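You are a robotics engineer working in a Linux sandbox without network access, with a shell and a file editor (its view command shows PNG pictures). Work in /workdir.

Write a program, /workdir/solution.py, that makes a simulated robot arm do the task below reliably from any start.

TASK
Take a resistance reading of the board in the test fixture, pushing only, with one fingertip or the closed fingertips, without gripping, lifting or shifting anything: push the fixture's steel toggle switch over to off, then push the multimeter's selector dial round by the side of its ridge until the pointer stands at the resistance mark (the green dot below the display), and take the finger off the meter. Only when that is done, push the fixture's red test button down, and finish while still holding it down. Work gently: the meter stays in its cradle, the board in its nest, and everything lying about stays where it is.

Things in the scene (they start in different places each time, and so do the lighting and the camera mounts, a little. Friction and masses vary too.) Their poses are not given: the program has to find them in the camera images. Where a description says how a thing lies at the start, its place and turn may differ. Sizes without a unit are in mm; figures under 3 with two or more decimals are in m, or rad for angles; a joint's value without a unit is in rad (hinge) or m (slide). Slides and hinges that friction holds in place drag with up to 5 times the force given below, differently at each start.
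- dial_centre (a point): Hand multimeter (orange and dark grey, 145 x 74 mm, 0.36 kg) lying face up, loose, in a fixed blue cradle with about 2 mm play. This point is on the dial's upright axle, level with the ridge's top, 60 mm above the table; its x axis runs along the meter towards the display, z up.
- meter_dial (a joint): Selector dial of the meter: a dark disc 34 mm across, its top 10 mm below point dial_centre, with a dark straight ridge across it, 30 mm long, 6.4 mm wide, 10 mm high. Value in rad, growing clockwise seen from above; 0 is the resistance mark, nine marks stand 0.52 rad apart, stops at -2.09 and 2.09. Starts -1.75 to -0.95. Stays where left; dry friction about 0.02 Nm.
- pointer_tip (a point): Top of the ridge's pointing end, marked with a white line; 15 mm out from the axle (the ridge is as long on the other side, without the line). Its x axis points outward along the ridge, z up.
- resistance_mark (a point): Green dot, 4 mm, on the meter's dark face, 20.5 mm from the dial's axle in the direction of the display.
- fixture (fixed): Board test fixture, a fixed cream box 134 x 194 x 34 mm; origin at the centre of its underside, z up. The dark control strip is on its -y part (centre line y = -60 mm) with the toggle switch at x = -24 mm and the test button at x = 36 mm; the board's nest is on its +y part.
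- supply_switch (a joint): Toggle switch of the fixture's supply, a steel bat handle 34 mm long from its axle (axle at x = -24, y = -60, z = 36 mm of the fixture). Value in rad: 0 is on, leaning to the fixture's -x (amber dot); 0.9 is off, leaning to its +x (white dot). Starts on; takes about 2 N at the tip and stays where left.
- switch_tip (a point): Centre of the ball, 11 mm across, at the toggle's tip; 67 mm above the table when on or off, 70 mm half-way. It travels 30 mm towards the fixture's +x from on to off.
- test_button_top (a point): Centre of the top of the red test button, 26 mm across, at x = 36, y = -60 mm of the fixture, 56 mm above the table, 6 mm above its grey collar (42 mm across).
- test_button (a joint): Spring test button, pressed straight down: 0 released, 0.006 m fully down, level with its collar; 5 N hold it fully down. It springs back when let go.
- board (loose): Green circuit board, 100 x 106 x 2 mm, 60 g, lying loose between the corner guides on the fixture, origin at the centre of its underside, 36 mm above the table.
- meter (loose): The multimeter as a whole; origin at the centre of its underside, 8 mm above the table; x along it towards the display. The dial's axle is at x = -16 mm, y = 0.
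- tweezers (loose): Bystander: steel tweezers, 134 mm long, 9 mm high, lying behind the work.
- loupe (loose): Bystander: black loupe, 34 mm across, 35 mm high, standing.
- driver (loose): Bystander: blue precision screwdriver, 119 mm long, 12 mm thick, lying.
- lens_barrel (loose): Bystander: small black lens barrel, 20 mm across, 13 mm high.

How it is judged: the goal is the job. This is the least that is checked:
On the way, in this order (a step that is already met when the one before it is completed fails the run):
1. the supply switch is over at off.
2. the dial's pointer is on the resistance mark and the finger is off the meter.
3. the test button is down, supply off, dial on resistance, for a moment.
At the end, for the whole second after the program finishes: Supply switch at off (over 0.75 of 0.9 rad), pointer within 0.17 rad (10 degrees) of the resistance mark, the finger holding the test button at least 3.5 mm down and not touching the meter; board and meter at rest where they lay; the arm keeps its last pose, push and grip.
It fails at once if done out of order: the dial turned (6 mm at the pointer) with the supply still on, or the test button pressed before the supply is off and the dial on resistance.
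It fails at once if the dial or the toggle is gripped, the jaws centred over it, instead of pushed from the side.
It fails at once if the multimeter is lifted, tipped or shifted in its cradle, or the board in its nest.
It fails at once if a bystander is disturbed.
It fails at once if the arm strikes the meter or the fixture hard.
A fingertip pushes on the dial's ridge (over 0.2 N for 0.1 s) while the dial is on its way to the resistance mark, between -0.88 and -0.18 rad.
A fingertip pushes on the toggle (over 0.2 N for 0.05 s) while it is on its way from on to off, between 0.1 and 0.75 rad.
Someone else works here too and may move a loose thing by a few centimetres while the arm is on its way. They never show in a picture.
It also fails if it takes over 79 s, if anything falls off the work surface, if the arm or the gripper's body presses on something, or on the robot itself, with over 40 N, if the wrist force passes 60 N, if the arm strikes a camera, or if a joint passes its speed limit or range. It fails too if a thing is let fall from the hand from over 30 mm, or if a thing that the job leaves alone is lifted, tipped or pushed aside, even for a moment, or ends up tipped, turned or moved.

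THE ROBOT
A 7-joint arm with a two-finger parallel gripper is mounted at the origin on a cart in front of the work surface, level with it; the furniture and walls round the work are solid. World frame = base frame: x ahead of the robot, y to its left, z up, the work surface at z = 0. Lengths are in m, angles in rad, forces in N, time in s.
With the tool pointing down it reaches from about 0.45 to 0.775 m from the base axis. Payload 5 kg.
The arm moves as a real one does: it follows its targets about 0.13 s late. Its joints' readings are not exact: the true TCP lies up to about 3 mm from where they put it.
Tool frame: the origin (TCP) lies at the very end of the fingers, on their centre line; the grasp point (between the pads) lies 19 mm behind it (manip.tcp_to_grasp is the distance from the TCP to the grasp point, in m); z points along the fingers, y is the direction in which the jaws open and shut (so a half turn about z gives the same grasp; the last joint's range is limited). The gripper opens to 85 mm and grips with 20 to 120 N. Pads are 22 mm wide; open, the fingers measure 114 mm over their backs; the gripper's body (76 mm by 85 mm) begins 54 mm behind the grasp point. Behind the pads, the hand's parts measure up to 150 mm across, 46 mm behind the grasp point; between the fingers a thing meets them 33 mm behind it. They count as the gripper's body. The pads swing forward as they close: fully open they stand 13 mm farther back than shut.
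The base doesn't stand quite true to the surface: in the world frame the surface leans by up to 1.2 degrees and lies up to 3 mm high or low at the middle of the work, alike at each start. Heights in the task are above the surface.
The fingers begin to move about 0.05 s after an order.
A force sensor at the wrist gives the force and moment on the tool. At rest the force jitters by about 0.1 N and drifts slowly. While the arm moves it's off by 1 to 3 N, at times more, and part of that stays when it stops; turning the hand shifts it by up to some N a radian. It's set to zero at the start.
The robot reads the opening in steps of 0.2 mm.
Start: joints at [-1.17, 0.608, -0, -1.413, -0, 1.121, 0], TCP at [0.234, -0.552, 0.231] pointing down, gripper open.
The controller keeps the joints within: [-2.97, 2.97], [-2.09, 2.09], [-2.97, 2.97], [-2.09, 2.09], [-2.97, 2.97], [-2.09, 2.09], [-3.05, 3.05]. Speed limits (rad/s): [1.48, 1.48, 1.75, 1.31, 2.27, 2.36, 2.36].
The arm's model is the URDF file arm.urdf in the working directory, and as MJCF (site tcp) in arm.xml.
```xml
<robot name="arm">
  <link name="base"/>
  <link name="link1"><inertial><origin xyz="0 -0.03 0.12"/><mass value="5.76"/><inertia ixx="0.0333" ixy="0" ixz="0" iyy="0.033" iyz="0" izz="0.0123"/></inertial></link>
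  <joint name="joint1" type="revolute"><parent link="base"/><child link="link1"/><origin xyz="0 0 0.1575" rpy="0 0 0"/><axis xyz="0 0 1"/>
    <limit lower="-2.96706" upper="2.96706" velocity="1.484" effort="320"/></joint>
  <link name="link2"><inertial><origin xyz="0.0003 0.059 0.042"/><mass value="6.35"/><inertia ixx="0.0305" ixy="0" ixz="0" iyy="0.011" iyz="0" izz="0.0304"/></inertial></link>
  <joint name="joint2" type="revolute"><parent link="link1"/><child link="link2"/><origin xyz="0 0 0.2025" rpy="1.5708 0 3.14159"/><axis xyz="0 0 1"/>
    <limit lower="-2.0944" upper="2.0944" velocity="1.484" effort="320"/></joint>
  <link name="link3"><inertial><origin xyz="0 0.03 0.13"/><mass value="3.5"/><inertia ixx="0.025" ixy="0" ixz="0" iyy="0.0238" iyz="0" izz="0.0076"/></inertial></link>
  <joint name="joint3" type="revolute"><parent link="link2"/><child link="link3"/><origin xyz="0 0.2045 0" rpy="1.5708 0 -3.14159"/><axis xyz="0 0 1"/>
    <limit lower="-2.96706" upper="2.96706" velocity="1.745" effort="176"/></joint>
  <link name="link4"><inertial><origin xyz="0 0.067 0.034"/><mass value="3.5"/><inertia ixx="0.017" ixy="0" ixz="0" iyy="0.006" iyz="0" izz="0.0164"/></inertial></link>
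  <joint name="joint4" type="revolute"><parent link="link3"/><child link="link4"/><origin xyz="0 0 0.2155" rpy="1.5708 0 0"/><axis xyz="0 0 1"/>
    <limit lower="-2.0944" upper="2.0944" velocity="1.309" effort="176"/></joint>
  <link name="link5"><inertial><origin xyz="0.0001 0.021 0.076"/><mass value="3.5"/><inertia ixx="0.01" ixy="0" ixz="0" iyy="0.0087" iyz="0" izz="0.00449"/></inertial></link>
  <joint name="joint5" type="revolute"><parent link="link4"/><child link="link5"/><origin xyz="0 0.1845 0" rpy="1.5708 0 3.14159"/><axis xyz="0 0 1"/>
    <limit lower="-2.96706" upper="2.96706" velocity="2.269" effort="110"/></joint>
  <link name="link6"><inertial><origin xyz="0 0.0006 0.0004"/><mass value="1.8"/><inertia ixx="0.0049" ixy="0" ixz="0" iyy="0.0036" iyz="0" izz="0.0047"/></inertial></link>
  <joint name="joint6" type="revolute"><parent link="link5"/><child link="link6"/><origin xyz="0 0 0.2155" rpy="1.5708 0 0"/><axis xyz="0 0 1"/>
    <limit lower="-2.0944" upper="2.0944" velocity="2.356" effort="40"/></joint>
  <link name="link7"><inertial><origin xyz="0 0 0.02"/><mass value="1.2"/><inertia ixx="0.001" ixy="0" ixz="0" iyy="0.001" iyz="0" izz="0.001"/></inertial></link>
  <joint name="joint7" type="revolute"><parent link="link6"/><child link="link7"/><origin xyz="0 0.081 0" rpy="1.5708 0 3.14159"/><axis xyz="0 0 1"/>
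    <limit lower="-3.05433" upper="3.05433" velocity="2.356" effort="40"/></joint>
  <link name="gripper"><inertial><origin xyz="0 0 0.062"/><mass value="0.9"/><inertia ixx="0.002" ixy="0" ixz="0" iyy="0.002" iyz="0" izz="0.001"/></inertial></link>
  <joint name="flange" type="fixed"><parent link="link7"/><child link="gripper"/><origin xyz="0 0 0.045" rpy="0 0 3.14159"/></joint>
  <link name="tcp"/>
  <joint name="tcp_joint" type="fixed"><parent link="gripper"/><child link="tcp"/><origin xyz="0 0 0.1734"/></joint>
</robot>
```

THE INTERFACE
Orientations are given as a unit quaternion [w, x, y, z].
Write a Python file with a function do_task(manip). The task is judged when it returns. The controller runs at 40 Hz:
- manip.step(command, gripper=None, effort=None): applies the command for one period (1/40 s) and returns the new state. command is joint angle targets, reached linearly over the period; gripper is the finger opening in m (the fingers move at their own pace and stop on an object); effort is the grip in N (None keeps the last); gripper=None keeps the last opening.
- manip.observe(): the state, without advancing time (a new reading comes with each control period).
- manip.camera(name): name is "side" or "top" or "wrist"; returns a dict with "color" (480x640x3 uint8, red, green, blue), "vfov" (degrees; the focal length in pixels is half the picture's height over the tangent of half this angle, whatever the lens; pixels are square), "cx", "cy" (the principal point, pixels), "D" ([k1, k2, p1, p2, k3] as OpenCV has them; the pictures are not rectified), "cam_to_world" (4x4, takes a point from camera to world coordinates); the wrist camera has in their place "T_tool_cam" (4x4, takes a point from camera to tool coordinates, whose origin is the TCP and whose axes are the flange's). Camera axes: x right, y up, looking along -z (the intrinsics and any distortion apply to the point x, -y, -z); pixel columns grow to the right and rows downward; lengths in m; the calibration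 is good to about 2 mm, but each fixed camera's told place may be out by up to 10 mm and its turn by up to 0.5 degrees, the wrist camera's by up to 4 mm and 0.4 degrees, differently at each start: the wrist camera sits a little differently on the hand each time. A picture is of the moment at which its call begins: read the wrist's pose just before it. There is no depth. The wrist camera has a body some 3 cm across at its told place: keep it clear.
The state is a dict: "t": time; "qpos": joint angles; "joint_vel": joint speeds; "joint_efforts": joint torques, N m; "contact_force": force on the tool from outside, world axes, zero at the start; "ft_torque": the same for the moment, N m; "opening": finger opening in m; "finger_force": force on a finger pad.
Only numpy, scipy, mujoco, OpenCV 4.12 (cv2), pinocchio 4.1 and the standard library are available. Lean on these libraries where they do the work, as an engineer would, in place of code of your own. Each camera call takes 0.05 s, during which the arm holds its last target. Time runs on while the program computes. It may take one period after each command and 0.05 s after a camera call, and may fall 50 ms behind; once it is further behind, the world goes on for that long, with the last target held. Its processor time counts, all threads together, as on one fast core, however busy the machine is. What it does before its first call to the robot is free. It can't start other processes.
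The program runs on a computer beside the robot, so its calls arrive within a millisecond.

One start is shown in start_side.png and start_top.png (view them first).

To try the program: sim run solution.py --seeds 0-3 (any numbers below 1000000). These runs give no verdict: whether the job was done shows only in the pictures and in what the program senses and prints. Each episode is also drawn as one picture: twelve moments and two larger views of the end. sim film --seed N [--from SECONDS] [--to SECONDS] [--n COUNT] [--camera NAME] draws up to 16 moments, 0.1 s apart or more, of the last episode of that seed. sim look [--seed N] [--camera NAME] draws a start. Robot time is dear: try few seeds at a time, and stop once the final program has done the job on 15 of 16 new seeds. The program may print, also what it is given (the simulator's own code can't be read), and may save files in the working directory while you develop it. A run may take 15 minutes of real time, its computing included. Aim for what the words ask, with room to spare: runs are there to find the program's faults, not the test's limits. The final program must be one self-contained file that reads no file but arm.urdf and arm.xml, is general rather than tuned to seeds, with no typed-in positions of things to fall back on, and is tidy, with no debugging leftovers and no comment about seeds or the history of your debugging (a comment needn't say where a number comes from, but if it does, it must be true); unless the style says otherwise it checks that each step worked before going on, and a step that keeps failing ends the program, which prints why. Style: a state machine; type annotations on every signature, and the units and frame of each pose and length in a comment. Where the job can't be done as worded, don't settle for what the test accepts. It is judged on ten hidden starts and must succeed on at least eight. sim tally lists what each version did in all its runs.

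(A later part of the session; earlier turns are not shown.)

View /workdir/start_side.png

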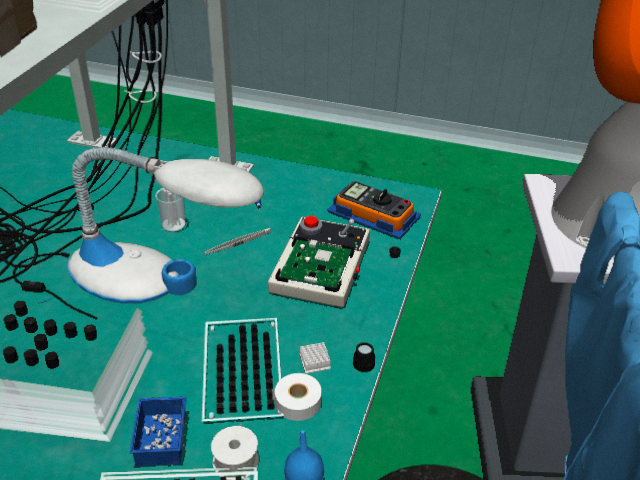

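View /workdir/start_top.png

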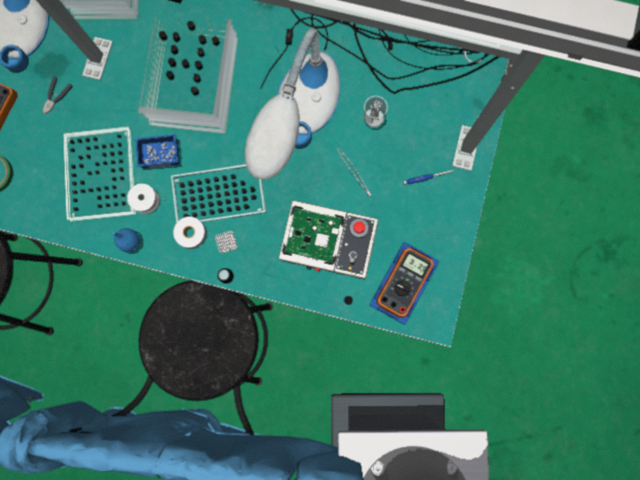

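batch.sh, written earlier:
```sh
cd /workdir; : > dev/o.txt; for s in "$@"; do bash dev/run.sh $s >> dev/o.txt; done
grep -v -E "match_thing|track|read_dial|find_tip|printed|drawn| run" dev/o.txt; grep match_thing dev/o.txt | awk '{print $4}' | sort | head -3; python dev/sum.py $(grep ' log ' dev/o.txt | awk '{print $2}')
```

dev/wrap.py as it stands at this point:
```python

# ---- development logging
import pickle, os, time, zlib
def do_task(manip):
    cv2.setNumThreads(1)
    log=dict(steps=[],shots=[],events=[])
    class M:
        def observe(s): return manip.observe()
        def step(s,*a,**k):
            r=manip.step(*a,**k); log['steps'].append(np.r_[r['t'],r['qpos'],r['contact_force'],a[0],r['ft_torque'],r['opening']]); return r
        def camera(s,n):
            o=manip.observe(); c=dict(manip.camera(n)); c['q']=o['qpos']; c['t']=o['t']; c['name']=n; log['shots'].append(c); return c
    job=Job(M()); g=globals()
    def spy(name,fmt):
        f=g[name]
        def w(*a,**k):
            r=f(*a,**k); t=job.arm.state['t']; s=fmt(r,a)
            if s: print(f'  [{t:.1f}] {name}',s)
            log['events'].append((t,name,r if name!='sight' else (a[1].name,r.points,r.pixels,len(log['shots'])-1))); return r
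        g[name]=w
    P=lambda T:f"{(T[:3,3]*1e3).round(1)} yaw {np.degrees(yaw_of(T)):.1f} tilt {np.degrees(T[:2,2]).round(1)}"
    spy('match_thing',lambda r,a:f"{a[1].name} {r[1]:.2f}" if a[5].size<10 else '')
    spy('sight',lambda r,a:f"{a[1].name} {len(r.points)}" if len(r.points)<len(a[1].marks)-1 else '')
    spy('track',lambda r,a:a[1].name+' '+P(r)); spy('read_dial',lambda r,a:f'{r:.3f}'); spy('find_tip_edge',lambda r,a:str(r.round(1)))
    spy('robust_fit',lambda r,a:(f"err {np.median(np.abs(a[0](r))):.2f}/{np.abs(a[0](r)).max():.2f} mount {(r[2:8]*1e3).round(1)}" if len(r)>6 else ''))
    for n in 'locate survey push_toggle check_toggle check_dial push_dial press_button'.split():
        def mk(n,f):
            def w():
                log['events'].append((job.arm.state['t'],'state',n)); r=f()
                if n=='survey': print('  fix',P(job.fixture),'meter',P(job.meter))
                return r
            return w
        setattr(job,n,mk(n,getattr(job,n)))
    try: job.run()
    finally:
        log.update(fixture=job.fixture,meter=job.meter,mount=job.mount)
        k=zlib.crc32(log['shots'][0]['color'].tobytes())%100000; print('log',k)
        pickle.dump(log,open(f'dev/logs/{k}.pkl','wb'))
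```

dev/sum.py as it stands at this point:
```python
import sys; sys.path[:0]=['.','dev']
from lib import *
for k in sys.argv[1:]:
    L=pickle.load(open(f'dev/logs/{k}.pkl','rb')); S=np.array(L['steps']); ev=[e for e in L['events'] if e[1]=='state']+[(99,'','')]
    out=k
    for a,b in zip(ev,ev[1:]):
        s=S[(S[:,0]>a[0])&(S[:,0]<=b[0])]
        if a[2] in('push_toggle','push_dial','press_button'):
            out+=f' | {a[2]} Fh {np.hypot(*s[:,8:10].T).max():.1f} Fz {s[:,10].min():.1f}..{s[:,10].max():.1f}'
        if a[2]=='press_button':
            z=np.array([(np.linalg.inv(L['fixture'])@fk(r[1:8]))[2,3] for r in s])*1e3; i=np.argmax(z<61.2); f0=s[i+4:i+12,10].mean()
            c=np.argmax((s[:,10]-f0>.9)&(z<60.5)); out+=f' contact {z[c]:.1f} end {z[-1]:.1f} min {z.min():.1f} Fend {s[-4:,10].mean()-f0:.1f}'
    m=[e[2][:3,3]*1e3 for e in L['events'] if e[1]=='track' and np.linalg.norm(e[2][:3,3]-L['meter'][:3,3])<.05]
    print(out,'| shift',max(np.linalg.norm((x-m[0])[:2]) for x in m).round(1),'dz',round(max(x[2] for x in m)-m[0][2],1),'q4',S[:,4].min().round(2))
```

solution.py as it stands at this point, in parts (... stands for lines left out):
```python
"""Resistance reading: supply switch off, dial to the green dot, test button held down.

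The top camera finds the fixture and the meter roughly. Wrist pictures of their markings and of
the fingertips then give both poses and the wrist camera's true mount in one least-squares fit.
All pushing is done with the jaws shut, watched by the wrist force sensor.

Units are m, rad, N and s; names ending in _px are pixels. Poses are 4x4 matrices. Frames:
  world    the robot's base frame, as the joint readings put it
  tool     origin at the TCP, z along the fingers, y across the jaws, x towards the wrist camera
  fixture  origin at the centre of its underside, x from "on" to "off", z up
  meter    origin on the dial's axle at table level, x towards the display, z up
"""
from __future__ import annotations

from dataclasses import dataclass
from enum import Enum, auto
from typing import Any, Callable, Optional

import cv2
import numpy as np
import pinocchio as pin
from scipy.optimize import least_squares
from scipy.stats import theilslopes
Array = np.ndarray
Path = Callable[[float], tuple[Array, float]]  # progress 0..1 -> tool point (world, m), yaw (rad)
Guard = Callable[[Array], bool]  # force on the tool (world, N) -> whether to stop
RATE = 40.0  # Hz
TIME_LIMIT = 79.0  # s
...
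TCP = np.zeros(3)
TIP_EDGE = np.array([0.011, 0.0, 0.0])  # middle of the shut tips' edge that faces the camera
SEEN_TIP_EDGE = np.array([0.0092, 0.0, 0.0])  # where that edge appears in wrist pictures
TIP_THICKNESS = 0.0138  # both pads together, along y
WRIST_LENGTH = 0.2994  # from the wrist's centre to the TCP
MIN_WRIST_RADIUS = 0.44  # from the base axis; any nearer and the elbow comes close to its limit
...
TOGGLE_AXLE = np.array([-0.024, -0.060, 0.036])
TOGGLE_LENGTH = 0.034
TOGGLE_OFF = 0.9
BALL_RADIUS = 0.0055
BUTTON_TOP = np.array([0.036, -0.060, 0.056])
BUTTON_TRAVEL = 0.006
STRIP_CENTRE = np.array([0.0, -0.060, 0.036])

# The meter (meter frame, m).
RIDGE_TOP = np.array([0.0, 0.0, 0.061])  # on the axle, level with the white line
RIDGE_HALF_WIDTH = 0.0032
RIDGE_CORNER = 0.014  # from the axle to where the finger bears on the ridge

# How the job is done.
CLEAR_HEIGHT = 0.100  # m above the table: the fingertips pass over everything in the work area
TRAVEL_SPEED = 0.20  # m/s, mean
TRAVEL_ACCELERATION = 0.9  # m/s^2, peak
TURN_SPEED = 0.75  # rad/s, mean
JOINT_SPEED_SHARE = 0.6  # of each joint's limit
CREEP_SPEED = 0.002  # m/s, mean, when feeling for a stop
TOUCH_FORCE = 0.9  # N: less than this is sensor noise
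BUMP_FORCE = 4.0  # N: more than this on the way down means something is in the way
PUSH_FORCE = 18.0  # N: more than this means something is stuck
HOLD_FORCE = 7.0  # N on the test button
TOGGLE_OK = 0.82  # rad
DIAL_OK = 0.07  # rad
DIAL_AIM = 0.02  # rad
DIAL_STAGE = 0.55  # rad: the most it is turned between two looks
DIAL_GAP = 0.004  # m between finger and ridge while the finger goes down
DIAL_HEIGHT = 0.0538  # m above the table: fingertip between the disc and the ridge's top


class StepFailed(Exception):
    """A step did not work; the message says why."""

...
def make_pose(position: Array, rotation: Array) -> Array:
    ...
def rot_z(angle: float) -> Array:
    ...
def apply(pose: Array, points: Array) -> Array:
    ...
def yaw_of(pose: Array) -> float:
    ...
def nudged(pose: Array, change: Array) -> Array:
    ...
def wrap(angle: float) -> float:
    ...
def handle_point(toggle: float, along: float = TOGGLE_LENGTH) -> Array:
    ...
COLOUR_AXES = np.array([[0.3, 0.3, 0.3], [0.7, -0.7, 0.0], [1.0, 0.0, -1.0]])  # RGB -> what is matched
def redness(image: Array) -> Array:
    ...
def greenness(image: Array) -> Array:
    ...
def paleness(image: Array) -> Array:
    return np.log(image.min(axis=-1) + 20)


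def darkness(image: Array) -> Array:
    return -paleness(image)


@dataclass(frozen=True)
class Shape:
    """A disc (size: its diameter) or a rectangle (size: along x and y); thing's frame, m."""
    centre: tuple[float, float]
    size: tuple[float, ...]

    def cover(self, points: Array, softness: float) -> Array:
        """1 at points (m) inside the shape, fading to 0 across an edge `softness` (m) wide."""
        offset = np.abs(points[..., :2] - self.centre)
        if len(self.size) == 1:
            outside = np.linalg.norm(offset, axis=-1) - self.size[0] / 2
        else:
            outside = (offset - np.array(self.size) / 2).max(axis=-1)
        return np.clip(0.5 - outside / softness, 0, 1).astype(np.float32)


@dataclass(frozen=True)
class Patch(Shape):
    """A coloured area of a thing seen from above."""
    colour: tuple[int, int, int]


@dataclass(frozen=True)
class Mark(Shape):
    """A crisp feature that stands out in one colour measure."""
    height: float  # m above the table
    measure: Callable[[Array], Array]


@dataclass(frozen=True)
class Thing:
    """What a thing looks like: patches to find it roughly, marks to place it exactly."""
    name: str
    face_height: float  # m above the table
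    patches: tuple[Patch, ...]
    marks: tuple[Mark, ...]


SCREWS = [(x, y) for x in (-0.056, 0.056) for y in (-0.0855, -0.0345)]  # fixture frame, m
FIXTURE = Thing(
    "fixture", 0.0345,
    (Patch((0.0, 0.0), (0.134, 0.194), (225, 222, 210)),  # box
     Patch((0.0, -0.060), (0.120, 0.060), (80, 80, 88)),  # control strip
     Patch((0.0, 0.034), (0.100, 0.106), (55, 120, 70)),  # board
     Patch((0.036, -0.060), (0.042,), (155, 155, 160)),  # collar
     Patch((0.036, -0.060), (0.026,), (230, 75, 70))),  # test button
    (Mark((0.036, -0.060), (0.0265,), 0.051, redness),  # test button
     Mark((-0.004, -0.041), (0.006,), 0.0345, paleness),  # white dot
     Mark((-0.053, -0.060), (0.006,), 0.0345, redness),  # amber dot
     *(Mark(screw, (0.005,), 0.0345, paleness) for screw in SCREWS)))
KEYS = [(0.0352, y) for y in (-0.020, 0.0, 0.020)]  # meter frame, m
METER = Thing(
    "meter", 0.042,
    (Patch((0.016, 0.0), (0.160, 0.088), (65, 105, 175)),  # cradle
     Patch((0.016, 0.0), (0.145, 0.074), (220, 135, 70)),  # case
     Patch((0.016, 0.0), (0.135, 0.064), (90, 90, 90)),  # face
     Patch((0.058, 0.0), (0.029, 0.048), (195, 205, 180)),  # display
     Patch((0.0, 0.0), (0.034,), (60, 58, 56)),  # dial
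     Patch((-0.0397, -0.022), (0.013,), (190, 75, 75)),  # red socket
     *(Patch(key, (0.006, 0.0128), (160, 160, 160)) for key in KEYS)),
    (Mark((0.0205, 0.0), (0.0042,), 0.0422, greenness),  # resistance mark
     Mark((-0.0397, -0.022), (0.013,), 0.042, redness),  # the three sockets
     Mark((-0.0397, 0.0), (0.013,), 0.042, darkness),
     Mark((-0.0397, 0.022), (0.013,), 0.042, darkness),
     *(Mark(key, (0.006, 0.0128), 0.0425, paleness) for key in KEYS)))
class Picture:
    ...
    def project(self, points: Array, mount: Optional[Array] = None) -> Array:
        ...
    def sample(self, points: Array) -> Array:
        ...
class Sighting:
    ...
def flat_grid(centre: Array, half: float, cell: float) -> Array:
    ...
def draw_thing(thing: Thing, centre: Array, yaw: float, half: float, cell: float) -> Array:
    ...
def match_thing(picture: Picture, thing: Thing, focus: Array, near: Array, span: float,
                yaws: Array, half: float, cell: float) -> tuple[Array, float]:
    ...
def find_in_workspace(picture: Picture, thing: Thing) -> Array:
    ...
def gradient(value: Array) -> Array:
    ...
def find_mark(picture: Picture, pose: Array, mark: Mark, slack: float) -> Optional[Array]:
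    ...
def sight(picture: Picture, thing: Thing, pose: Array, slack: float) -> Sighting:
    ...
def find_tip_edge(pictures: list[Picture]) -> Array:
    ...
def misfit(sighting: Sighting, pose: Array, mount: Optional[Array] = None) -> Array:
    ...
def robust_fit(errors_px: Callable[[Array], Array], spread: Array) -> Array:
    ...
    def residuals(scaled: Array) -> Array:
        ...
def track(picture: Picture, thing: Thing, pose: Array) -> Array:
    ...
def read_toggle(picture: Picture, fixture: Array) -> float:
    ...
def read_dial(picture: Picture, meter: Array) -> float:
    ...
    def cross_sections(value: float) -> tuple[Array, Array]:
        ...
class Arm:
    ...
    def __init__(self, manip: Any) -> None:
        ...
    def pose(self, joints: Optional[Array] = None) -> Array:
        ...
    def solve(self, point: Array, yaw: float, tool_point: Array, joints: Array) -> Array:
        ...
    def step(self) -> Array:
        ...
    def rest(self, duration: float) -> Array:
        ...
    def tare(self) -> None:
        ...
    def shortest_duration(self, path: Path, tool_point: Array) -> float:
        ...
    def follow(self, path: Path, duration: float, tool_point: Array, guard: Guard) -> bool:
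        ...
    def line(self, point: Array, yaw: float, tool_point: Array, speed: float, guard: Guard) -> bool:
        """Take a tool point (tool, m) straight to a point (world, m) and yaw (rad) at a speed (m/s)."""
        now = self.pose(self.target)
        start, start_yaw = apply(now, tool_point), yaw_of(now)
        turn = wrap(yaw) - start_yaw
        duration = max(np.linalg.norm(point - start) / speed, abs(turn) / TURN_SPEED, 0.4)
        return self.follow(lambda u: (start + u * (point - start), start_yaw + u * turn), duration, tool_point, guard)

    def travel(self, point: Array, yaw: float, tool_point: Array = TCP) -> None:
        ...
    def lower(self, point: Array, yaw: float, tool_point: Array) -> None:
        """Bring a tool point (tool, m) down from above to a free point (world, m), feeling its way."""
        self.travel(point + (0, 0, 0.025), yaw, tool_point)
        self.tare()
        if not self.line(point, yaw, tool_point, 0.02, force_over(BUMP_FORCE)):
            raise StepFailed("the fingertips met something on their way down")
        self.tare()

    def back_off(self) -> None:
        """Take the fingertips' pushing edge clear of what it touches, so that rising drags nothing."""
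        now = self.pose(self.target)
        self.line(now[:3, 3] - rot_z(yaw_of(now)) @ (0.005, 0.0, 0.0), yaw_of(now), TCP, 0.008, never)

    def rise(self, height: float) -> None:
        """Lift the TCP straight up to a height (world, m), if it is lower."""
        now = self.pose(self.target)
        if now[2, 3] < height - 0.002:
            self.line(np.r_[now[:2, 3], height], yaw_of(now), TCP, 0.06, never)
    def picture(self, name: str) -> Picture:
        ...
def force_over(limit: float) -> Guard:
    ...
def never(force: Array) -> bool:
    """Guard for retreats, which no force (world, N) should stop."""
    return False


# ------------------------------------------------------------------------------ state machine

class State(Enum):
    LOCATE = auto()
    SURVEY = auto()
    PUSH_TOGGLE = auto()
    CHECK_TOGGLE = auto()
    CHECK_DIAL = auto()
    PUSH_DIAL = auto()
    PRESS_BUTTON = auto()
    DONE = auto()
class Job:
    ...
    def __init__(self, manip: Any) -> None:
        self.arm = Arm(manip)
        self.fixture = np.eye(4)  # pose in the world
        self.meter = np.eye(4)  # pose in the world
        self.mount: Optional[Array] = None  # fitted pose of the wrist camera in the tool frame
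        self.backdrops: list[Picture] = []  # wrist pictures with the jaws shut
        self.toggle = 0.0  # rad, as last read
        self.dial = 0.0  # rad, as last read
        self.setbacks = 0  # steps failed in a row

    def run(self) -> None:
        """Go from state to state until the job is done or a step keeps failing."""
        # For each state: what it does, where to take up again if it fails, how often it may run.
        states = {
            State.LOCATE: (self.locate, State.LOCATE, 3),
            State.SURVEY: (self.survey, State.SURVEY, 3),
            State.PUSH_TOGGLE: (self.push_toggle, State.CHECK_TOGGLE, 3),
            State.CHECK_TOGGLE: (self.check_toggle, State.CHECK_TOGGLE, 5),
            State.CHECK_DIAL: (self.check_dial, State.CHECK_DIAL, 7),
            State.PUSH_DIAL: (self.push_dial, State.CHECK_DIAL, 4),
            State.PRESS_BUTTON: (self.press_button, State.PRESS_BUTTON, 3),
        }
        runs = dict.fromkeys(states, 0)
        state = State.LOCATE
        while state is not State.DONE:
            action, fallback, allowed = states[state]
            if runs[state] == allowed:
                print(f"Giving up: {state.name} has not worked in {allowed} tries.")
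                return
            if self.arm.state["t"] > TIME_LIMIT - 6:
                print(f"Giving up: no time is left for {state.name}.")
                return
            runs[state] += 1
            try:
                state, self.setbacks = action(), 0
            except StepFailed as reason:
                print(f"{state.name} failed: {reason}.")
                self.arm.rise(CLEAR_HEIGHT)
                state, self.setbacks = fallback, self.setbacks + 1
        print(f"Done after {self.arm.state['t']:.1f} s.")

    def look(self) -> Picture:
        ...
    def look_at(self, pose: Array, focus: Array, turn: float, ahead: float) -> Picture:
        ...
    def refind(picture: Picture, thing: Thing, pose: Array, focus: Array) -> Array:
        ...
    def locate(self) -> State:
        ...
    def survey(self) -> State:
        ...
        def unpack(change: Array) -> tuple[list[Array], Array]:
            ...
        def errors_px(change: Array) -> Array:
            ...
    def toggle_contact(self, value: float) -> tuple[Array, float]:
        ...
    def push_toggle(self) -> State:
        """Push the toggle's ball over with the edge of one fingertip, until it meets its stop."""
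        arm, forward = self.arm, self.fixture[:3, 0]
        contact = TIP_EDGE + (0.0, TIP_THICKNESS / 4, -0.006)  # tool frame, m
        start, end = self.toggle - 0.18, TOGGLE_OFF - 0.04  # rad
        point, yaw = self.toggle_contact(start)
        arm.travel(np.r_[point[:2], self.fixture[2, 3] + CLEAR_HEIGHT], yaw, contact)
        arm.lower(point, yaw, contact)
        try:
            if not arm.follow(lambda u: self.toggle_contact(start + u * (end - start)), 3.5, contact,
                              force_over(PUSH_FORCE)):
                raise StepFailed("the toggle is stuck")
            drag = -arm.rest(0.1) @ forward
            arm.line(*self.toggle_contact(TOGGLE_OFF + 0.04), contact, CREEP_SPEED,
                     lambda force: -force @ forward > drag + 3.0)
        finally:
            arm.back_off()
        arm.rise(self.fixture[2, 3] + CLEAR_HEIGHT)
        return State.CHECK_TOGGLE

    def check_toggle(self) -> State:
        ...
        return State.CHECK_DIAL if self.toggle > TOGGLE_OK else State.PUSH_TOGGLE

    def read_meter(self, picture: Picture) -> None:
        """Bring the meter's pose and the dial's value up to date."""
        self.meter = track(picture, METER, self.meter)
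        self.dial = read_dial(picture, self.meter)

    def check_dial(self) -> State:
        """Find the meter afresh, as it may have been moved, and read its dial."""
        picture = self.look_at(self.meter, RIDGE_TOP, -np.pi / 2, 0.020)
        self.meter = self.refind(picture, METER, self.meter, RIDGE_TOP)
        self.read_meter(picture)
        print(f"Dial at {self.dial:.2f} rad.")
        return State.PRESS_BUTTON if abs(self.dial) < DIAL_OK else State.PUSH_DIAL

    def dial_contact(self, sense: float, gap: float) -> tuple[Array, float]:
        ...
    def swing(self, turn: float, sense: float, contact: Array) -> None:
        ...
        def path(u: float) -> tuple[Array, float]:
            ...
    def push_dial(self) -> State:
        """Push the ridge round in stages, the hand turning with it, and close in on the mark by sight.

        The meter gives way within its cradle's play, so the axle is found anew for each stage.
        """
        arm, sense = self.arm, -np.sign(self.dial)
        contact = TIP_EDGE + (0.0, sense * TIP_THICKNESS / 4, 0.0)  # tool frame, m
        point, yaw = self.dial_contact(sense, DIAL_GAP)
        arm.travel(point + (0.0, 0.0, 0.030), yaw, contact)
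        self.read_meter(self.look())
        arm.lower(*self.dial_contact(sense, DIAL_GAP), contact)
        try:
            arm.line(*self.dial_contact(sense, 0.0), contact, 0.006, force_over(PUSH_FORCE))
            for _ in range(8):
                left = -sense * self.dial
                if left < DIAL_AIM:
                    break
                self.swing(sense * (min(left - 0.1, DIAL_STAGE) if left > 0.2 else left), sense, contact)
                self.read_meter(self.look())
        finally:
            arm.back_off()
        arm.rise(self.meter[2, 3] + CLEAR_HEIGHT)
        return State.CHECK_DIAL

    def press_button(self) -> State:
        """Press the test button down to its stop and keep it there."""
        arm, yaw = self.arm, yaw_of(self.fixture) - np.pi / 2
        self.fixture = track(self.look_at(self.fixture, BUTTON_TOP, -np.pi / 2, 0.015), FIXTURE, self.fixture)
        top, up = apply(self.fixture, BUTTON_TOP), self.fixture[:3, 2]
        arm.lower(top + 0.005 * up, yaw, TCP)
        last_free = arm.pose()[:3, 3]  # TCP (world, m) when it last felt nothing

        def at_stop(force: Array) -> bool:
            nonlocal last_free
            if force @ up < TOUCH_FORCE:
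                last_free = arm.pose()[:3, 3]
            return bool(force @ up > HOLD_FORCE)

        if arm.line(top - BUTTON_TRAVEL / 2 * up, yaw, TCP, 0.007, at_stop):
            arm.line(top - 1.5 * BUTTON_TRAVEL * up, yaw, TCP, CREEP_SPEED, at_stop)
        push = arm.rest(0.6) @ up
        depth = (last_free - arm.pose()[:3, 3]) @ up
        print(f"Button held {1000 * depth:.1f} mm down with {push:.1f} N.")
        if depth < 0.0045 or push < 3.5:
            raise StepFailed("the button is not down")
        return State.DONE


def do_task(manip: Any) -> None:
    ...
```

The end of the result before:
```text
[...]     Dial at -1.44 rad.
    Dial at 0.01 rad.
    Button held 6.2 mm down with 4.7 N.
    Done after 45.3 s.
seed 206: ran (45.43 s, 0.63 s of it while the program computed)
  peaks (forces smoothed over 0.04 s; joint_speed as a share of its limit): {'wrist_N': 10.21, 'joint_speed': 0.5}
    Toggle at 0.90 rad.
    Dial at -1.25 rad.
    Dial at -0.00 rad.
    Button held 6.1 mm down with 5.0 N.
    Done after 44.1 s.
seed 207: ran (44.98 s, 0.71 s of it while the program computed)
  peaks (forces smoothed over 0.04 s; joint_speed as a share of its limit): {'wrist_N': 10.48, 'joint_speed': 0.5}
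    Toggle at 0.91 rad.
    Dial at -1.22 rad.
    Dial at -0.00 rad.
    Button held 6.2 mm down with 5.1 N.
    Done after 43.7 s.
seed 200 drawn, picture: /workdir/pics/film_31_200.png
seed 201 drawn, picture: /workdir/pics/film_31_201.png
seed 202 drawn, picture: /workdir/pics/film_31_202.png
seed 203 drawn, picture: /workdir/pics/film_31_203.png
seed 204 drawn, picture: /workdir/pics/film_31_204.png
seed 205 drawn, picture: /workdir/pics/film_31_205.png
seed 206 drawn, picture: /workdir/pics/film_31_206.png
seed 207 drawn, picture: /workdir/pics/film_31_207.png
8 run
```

```bash
cd /workdir; sim run solution.py --seeds 208-215 | grep -v -E "printed|drawn"; sim tally; python - <<'E'
import cv2,glob,numpy as np
fs=[glob.glob(f'pics/film_*_{s}.png')[0] for s in range(200,216)]
ims=[cv2.resize(cv2.imread(f)[675:],None,fx=.53,fy=.53,interpolation=cv2.INTER_AREA) for f in fs]; ims+=[ims[0]*0]*2
cv2.imwrite('dev/m.png',np.vstack([np.hstack(ims[i:i+3]) for i in range(0,18,3)]))
E
```

View /workdir/dev/m.png

```text
seed 208: ran (46.25 s, 0.55 s of it while the program computed)
  peaks (forces smoothed over 0.04 s; joint_speed as a share of its limit): {'wrist_N': 10.34, 'joint_speed': 0.5}
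    Toggle at 0.90 rad.
    Dial at -1.53 rad.
    Dial at -0.00 rad.
    Button held 6.3 mm down with 5.0 N.
    Done after 45.0 s.
seed 209: ran (47.83 s, 0.75 s of it while the program computed)
  peaks (forces smoothed over 0.04 s; joint_speed as a share of its limit): {'wrist_N': 8.76, 'joint_speed': 0.54}
    Toggle at 0.90 rad.
    Dial at -1.66 rad.
    Dial at -0.00 rad.
    Button held 6.0 mm down with 4.8 N.
    Done after 46.5 s.
seed 210: ran (44.48 s, 0.8 s of it while the program computed)
  peaks (forces smoothed over 0.04 s; joint_speed as a share of its limit): {'wrist_N': 9.64, 'joint_speed': 0.5}
    Toggle at 0.91 rad.
    Dial at -1.10 rad.
    Dial at -0.01 rad.
    Button held 6.1 mm down with 4.9 N.
    Done after 43.2 s.
seed 211: ran (47.69 s, 0.59 s of it while the program computed)
  peaks (forces smoothed over 0.04 s; joint_speed as a share of its limit): {'wrist_N': 8.91, 'joint_speed': 0.5}
    Toggle at 0.91 rad.
    Dial at -1.67 rad.
    Dial at -0.02 rad.
    Button held 6.2 mm down with 5.3 N.
    Done after 46.4 s.
seed 212: ran (47.58 s, 0.71 s of it while the program computed)
  peaks (forces smoothed over 0.04 s; joint_speed as a share of its limit): {'wrist_N': 9.85, 'joint_speed': 0.5}
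    Toggle at 0.90 rad.
    Dial at -1.56 rad.
    Dial at -0.00 rad.
    Button held 6.2 mm down with 4.5 N.
    Done after 46.3 s.
seed 213: ran (47.44 s, 0.77 s of it while the program computed)
  peaks (forces smoothed over 0.04 s; joint_speed as a share of its limit): {'wrist_N': 9.26, 'joint_speed': 0.58}
    Toggle at 0.90 rad.
    Dial at -1.54 rad.
    Dial at 0.00 rad.
    Button held 6.0 mm down with 4.6 N.
    Done after 46.1 s.
seed 214: ran (45.97 s, 0.72 s of it while the program computed)
  peaks (forces smoothed over 0.04 s; joint_speed as a share of its limit): {'wrist_N': 10.51, 'joint_speed': 0.51}
    Toggle at 0.90 rad.
    Dial at -1.39 rad.
    Dial at -0.00 rad.
    Button held 6.2 mm down with 4.8 N.
    Done after 44.7 s.
seed 215: ran (44.97 s, 0.72 s of it while the program computed)
  peaks (forces smoothed over 0.04 s; joint_speed as a share of its limit): {'wrist_N': 9.81, 'joint_speed': 0.52}
    Toggle at 0.91 rad.
    Dial at -1.05 rad.
    Dial at -0.00 rad.
    Button held 6.2 mm down with 4.7 N.
    Done after 43.7 s.
8 run
version 1, dev/p0.py: 1 runs, on seeds 0; peak wrist force 0 N, highest fall 0 mm, largest shift of a thing to be left alone 0 mm
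version 2, dev/p1.py: 1 runs, on seeds 1; peak wrist force 1 N, highest fall 0 mm, largest shift of a thing to be left alone 0 mm
version 3, dev/dbg.py: 1 runs, on seeds 1; peak wrist force 17 N, highest fall 0 mm, largest shift of a thing to be left alone 2 mm
version 4, dev/p2.py: 1 runs, on seeds 3; peak wrist force 9 N, highest fall 0 mm, largest shift of a thing to be left alone 0 mm
version 5, dev/dbg.py: 3 runs, on seeds 1,20,29; peak wrist force 10 N, highest fall 0 mm, largest shift of a thing to be left alone 3 mm
version 6, dev/p2.py: 3 runs, on seeds 6,12,24; peak wrist force 6 N, highest fall 0 mm, largest shift of a thing to be left alone 0 mm
version 7, dev/dbg.py: 6 runs, on seeds 100-105; peak wrist force 11 N, highest fall 0 mm, largest shift of a thing to be left alone 3 mm
version 8, dev/dbg.py: 6 runs, on seeds 100,103,106-109; peak wrist force 11 N, highest fall 0 mm, largest shift of a thing to be left alone 3 mm
version 9, dev/p3.py: 1 runs, on seeds 110; peak wrist force 10 N, highest fall 0 mm, largest shift of a thing to be left alone 3 mm
version 10, solution.py as it stands: 16 runs, on seeds 200-215; peak wrist force 10 N, highest fall 0 mm, largest shift of a thing to be left alone 3 mm
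```

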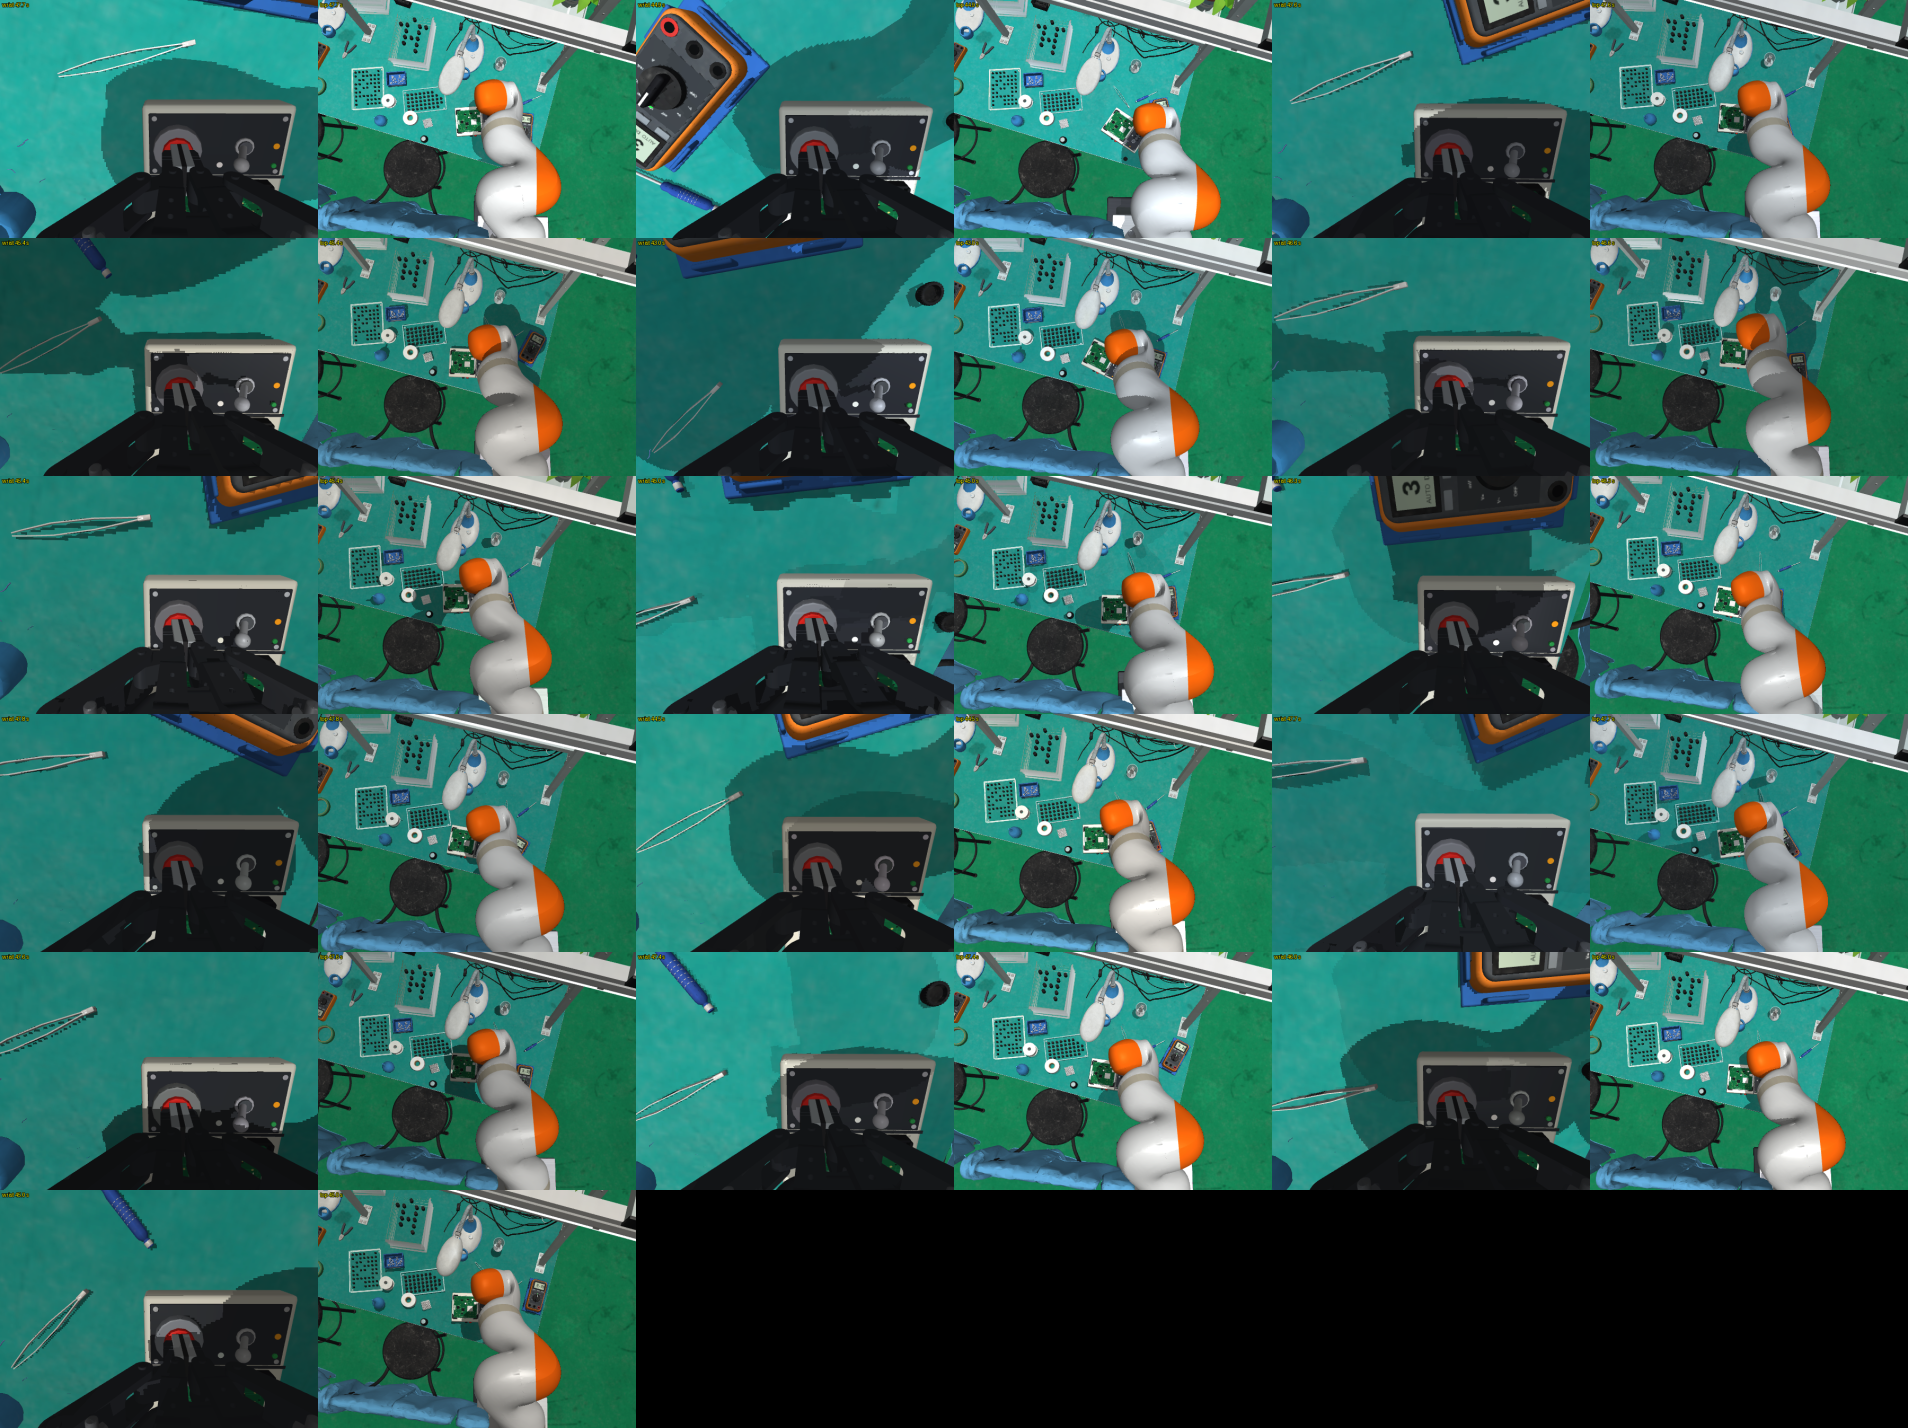

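```bash
cd /workdir; cp solution.py dev/v10.py; python - <<'E'
s=open('solution.py').read()
def rep(a,b):
    global s
    assert a in s,a
    s=s.replace(a,b)
rep("All pushing is done with the jaws shut, watched by the wrist force sensor.\n",
"""All pushing is done with the jaws shut, watched by the wrist force sensor.

The loose meter slides more easily than its dial turns, so it gives way until the cradle takes the
push. To keep that to one wall's play, and out of the corners, the dial is turned first by the
ridge's tail and then by its pointing end; afterwards the meter is eased back to where it lay.
""")
rep("RIDGE_CORNER = 0.014  # from the axle to where the finger bears on the ridge\n",
"RIDGE_CORNER = 0.014  # from the axle to where the finger bears on the ridge\nCRADLE_PLAY = 0.002  # each way\n")
rep("DIAL_STAGE =","DIAL_HANDOVER = -0.72  # rad: where the push moves from the ridge's tail to its pointing end\nDIAL_STAGE =")
rep("DIAL_GAP =","METER_OK = 0.0008  # m from where it lay\nDIAL_GAP =")
rep('''    def back_off(self) -> None:
        """Take the fingertips' pushing edge clear of what it touches, so that rising drags nothing."""
        now = self.pose(self.target)
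        self.line(now[:3, 3] - rot_z(yaw_of(now)) @ (0.005, 0.0, 0.0), yaw_of(now), TCP, 0.008, never)
''','''    def shift(self, offset: Array, speed: float, guard: Guard) -> bool:
        """Move the hand by an offset (world, m) at a speed (m/s), without turning it."""
        now = self.pose(self.target)
        return self.line(now[:3, 3] + offset, yaw_of(now), TCP, speed, guard)

    def back_off(self, contact: Array) -> None:
        """Take the edge with the contact point (tool, m) clear, so that rising drags nothing."""
        self.shift(rot_z(yaw_of(self.pose())) @ (-0.005 * np.sign(contact[0]), 0.0, 0.0), 0.008, never)
''')
rep('''        now = self.pose(self.target)
        if now[2, 3] < height - 0.002:
            self.line(np.r_[now[:2, 3], height], yaw_of(now), TCP, 0.06, never)
''','''        climb = height - self.pose(self.target)[2, 3]
        if climb > 0.002:
            self.shift(np.array([0.0, 0.0, climb]), 0.06, never)
''')
rep("            arm.back_off()\n        arm.rise(self.fixture","            arm.back_off(contact)\n        arm.rise(self.fixture")
rep("    PUSH_DIAL = auto()\n","    PUSH_TAIL = auto()\n    PUSH_DIAL = auto()\n    RESTORE_METER = auto()\n")
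rep("""CHECK_DIAL, 7),
            State.PUSH_DIAL: (self.push_dial, State.CHECK_DIAL, 4),
""","""CHECK_DIAL, 9),
            State.PUSH_TAIL: (self.push_tail, State.CHECK_DIAL, 3),
            State.PUSH_DIAL: (self.push_dial, State.CHECK_DIAL, 3),
            State.RESTORE_METER: (self.restore_meter, State.CHECK_DIAL, 1),
""")
rep("        self.mount: Optional","        self.home = np.zeros(3)  # where the meter's origin lay before it was pushed (world, m)\n        self.restored = False  # whether it has been eased back there\n        self.mount: Optional")
rep("        self.dial = 0.0  # rad, as last read","        self.dial = 0.0  # rad, as last read or pushed to")
rep('''class State(Enum):''','''@dataclass(frozen=True)
class RidgePush:
    """How the fingertips bear on the dial's ridge."""
    along: float  # m from the axle towards the pointing end
    side: float  # 1: on the ridge's left, as seen from the tail, with the tool's +x edge; -1: opposite
    pad: float  # m along the tool's y to the spot that touches
    skew: float  # rad the hand is turned from square to the ridge, so that only this spot touches

    @property
    def contact(self) -> Array:
        """The spot that touches (tool frame, m)."""
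        return np.array([self.side * TIP_EDGE[0], self.pad, 0.0])


TAIL_FORWARD = RidgePush(-RIDGE_CORNER, -1.0, -TIP_THICKNESS / 4, -0.08)
POINTER_FORWARD = RidgePush(RIDGE_CORNER, 1.0, TIP_THICKNESS / 4, -0.08)
TAIL_BACK = RidgePush(-RIDGE_CORNER, 1.0, -TIP_THICKNESS / 4, 0.08)
AT_AXLE = RidgePush(0.0, -1.0, TIP_THICKNESS / 2, -0.12)


class State(Enum):''')
rep("from dataclasses import","from contextlib import contextmanager\nfrom dataclasses import")
rep("Callable, Optional","Callable, Iterator, Optional")
i=s.index("    def check_dial"); j=s.index("    def press_button")
s=s[:i]+'''    def meter_shift(self) -> Array:
        """How far the meter has slid from where it lay (meter frame, m)."""
        return (self.meter[:3, 3] - self.home) @ self.meter[:3, :3] * (1.0, 1.0, 0.0)

    def check_dial(self) -> State:
        """Find the meter afresh, as it may have been moved, read its dial and choose the next push."""
        picture = self.look_at(self.meter, RIDGE_TOP, -self.dial - np.pi / 2, 0.020)
        self.meter = self.refind(picture, METER, self.meter, RIDGE_TOP)
        self.read_meter(picture)
        if np.linalg.norm(self.meter_shift()) > 3 * CRADLE_PLAY:  # first look, or moved by someone else
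            self.home = self.meter[:3, 3]
        shift = np.linalg.norm(self.meter_shift())
        print(f"Dial at {self.dial:.2f} rad, meter {1000 * shift:.1f} mm from where it lay.")
        if self.dial < DIAL_HANDOVER - 0.18:
            return State.PUSH_TAIL
        if abs(self.dial) > DIAL_OK:
            return State.PUSH_DIAL
        return State.RESTORE_METER if shift > METER_OK and not self.restored else State.PRESS_BUTTON

    def ridge_contact(self, push: RidgePush, gap: float) -> tuple[Array, float]:
        """Point (world, m) a gap (m) beside the ridge, and the hand's yaw (rad) for a push there."""
        local = np.array([push.along, push.side * (RIDGE_HALF_WIDTH + gap), DIAL_HEIGHT])
        return apply(self.meter, rot_z(-self.dial) @ local), yaw_of(self.meter) - self.dial - np.pi / 2 + push.skew

    @contextmanager
    def against_ridge(self, push: RidgePush) -> Iterator[None]:
        """Bring the finger to the ridge's side, and take it off the meter again whatever happens."""
        self.arm.travel(*self.raised(*self.ridge_contact(push, DIAL_GAP)), push.contact)
        self.arm.lower(*self.ridge_contact(push, DIAL_GAP), push.contact)
        try:
            if not self.arm.line(*self.ridge_contact(push, 0.0), push.contact, 0.006, force_over(PUSH_FORCE)):
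                raise StepFailed("the ridge is not where it was seen")
            yield
        finally:
            self.arm.back_off(push.contact)
            self.arm.rise(self.meter[2, 3] + CLEAR_HEIGHT)

    def slide_meter(self, place: Array) -> None:
        """With the finger on the ridge, ease the meter to a place (meter frame, m) in its play."""
        offset = self.meter[:3, :3] @ (place - self.meter_shift())
        if not self.arm.shift(offset, 0.004, force_over(PUSH_FORCE)):
            raise StepFailed("the meter is jammed in its cradle")
        self.meter = nudged(self.meter, np.r_[offset, np.zeros(3)])

    def swing(self, push: RidgePush, turn: float) -> None:
        """Carry the finger clockwise round the dial's axle by a turn (rad), the hand turning with it."""
        now = self.arm.pose(self.arm.target)
        start, start_yaw = apply(np.linalg.inv(self.meter), apply(now, push.contact)), yaw_of(now)
        yaw_change = wrap(self.ridge_contact(push, 0.0)[1] - turn - start_yaw)

        def path(u: float) -> tuple[Array, float]:
            return apply(self.meter, rot_z(-u * turn) @ start), start_yaw + u * yaw_change

        if not self.arm.follow(path, 0.5 + abs(turn) / 0.4, push.contact, force_over(PUSH_FORCE)):
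            raise StepFailed("the dial is stuck")
        self.dial += turn

    def push_tail(self) -> State:
        """Turn the dial the first part of the way, the meter resting against the cradle's near end."""
        with self.against_ridge(TAIL_FORWARD):
            self.slide_meter(np.array([-CRADLE_PLAY, 0.0, 0.0]))
            self.swing(TAIL_FORWARD, DIAL_HANDOVER - self.dial)
        return State.CHECK_DIAL

    def push_dial(self) -> State:
        """Close in on the mark in stages, by sight, the meter resting against the cradle's side."""
        push, sense = (POINTER_FORWARD, 1.0) if self.dial < 0 else (TAIL_BACK, -1.0)
        with self.against_ridge(push):
            if abs(self.dial) > DIAL_STAGE:
                self.slide_meter(np.array([0.0, -CRADLE_PLAY, 0.0]))
            for _ in range(8):
                left = -sense * self.dial
                if left < DIAL_AIM:
                    break
                self.swing(push, sense * (min(left - 0.1, DIAL_STAGE) if left > 0.2 else left))
                self.read_meter(self.look())
        return State.CHECK_DIAL

    def restore_meter(self) -> State:
        """Ease the meter back to where it lay, pushing the ridge at the axle so the dial stays put."""
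        self.restored = True
        with self.against_ridge(AT_AXLE):
            self.slide_meter(np.zeros(3))
        return State.CHECK_DIAL

'''+s[j:]
rep('''        self.arm.travel(*self.raised(*self.ridge_contact(push, DIAL_GAP)), push.contact)
''','')
rep("DIAL_STAGE = 0.55","DIAL_STAGE = 0.35")
open('solution.py','w').write(s)
w=open('dev/wrap.py').read()
w=w.replace("check_dial push_dial","check_dial push_tail restore_meter push_dial")
w=w.replace("spy('track',lambda r,a:a[1].name+' '+P(r))","spy('track',lambda r,a:a[1].name+' '+P(r)+(f' shift {((r[:3,3]-job.home)@r[:3,:3]*1e3).round(1)}' if a[1] is METER and job.home.any() else ''))")
open('dev/wrap.py','w').write(w)
u=open('dev/sum.py').read().replace("'push_dial','press_button'","'push_tail','push_dial','restore_meter','press_button'"); open('dev/sum.py','w').write(u)
E
bash dev/batch.sh 1 29; grep -E "shift|read_dial" dev/o.txt
```

```text
seed 1: ran (58.04 s, 0.97 s of it while the program computed)
  peaks (forces smoothed over 0.04 s; joint_speed as a share of its limit): {'wrist_N': 11.2, 'joint_speed': 0.52}
      [9.6] robust_fit err 0.06/0.39 mount [ 3.1  0.7  0.9 -4.8 -0.9  1.4]
      fix [480.2 151.8   6.7] yaw -18.0 tilt [1.  0.3] meter [534.7 -61.2   4.8] yaw -0.5 tilt [1.  0.3]
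    Toggle at 0.90 rad.
    Dial at -1.31 rad, meter 0.0 mm from where it lay.
    Dial at -0.87 rad, meter 2.1 mm from where it lay.
    Dial at 0.00 rad, meter 2.2 mm from where it lay.
    Dial at 0.01 rad, meter 1.0 mm from where it lay.
    Button held 6.2 mm down with 5.5 N.
    Done after 56.7 s.
    log 54413
seed 29: ran (58.55 s, 0.85 s of it while the program computed)
  peaks (forces smoothed over 0.04 s; joint_speed as a share of its limit): {'wrist_N': 9.13, 'joint_speed': 0.53}
      [9.6] robust_fit err 0.07/0.25 mount [ 3.3 -2.3  3.2 -5.9 -0.7  3.3]
      fix [562.3 208.6   4.2] yaw 13.2 tilt [1.  0.3] meter [450.3 -30.1   4.7] yaw -19.9 tilt [1.  0.3]
    Toggle at 0.91 rad.
    Dial at -1.73 rad, meter 0.0 mm from where it lay.
    Dial at -0.80 rad, meter 2.2 mm from where it lay.
    Dial at 0.00 rad, meter 2.1 mm from where it lay.
    Dial at 0.00 rad, meter 0.6 mm from where it lay.
    Button held 6.1 mm down with 4.5 N.
    Done after 57.2 s.
    log 63769
0.36
0.38
0.41
54413 | push_toggle Fh 8.5 Fz -4.8..5.8 | push_tail Fh 9.3 Fz -1.2..0.8 | push_dial Fh 10.1 Fz -0.7..3.6 | restore_meter Fh 1.8 Fz -0.9..1.2 | press_button Fh 3.7 Fz -0.5..12.7 contact 55.7 end 49.7 min 49.6 Fend 5.5 | shift 2.6 dz 0.3 q4 -2.01
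63769 | push_toggle Fh 8.9 Fz -2.6..6.4 | push_tail Fh 4.9 Fz -2.0..1.0 | push_dial Fh 5.5 Fz -0.9..1.4 | restore_meter Fh 2.9 Fz -0.6..1.2 | press_button Fh 2.7 Fz -0.9..9.8 contact 56.7 end 50.9 min 50.7 Fend 4.5 | shift 2.2 dz 0.2 q4 -2.01
      [22.4] read_dial -1.308
      [31.4] track meter [532.8 -60.4   4.8] yaw -0.5 tilt [1.  0.3] shift [-1.9  0.9 -0.1]
      [31.4] read_dial -0.872
      [37.0] track meter [536.2 -63.3   4.8] yaw -0.5 tilt [0.9 0.3] shift [ 1.5 -2.  -0. ]
      [37.0] read_dial -0.668
      [38.8] track meter [536.2 -63.4   5. ] yaw -0.5 tilt [0.9 0.3] shift [ 1.4 -2.1  0.1]
      [38.8] read_dial -0.312
      [40.2] track meter [536.1 -63.4   5.1] yaw -0.5 tilt [0.9 0.2] shift [ 1.4 -2.1  0.2]
      [40.2] read_dial -0.103
      [41.4] track meter [536.1 -63.5   5.1] yaw -0.5 tilt [0.8 0.2] shift [ 1.4 -2.1  0.3]
      [41.4] read_dial 0.003
      [43.6] track meter [535.9 -63.2   5. ] yaw -0.5 tilt [0.8 0.2] shift [ 1.2 -1.9  0.2]
      [43.6] read_dial 0.001
      [49.5] track meter [535.3 -62.1   5. ] yaw -0.9 tilt [0.8 0.2] shift [ 0.6 -0.8  0.2]
      [49.5] read_dial 0.011
      [22.3] read_dial -1.732
      [32.9] track meter [448.5 -28.9   4.8] yaw -19.9 tilt [1.  0.3] shift [-2.1  0.7  0. ]
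      [32.9] read_dial -0.801
      [38.6] track meter [450.4 -32.3   4.9] yaw -19.9 tilt [1.  0.4] shift [ 0.8 -1.9  0.1]
      [38.6] read_dial -0.509
      [40.4] track meter [450.3 -32.4   5. ] yaw -19.9 tilt [1.  0.4] shift [ 0.8 -2.   0.2]
      [40.4] read_dial -0.161
      [41.6] track meter [450.2 -32.4   5. ] yaw -19.9 tilt [0.9 0.4] shift [ 0.7 -2.   0.2]
      [41.6] read_dial 0.003
      [43.9] track meter [450.1 -32.3   4.9] yaw -19.9 tilt [0.9 0.4] shift [ 0.6 -2.   0.1]
      [43.9] read_dial 0.003
      [49.8] track meter [450.2 -30.8   4.9] yaw -20.4 tilt [0.9 0.4] shift [ 0.1 -0.6  0.1]
      [49.8] read_dial 0.004
```

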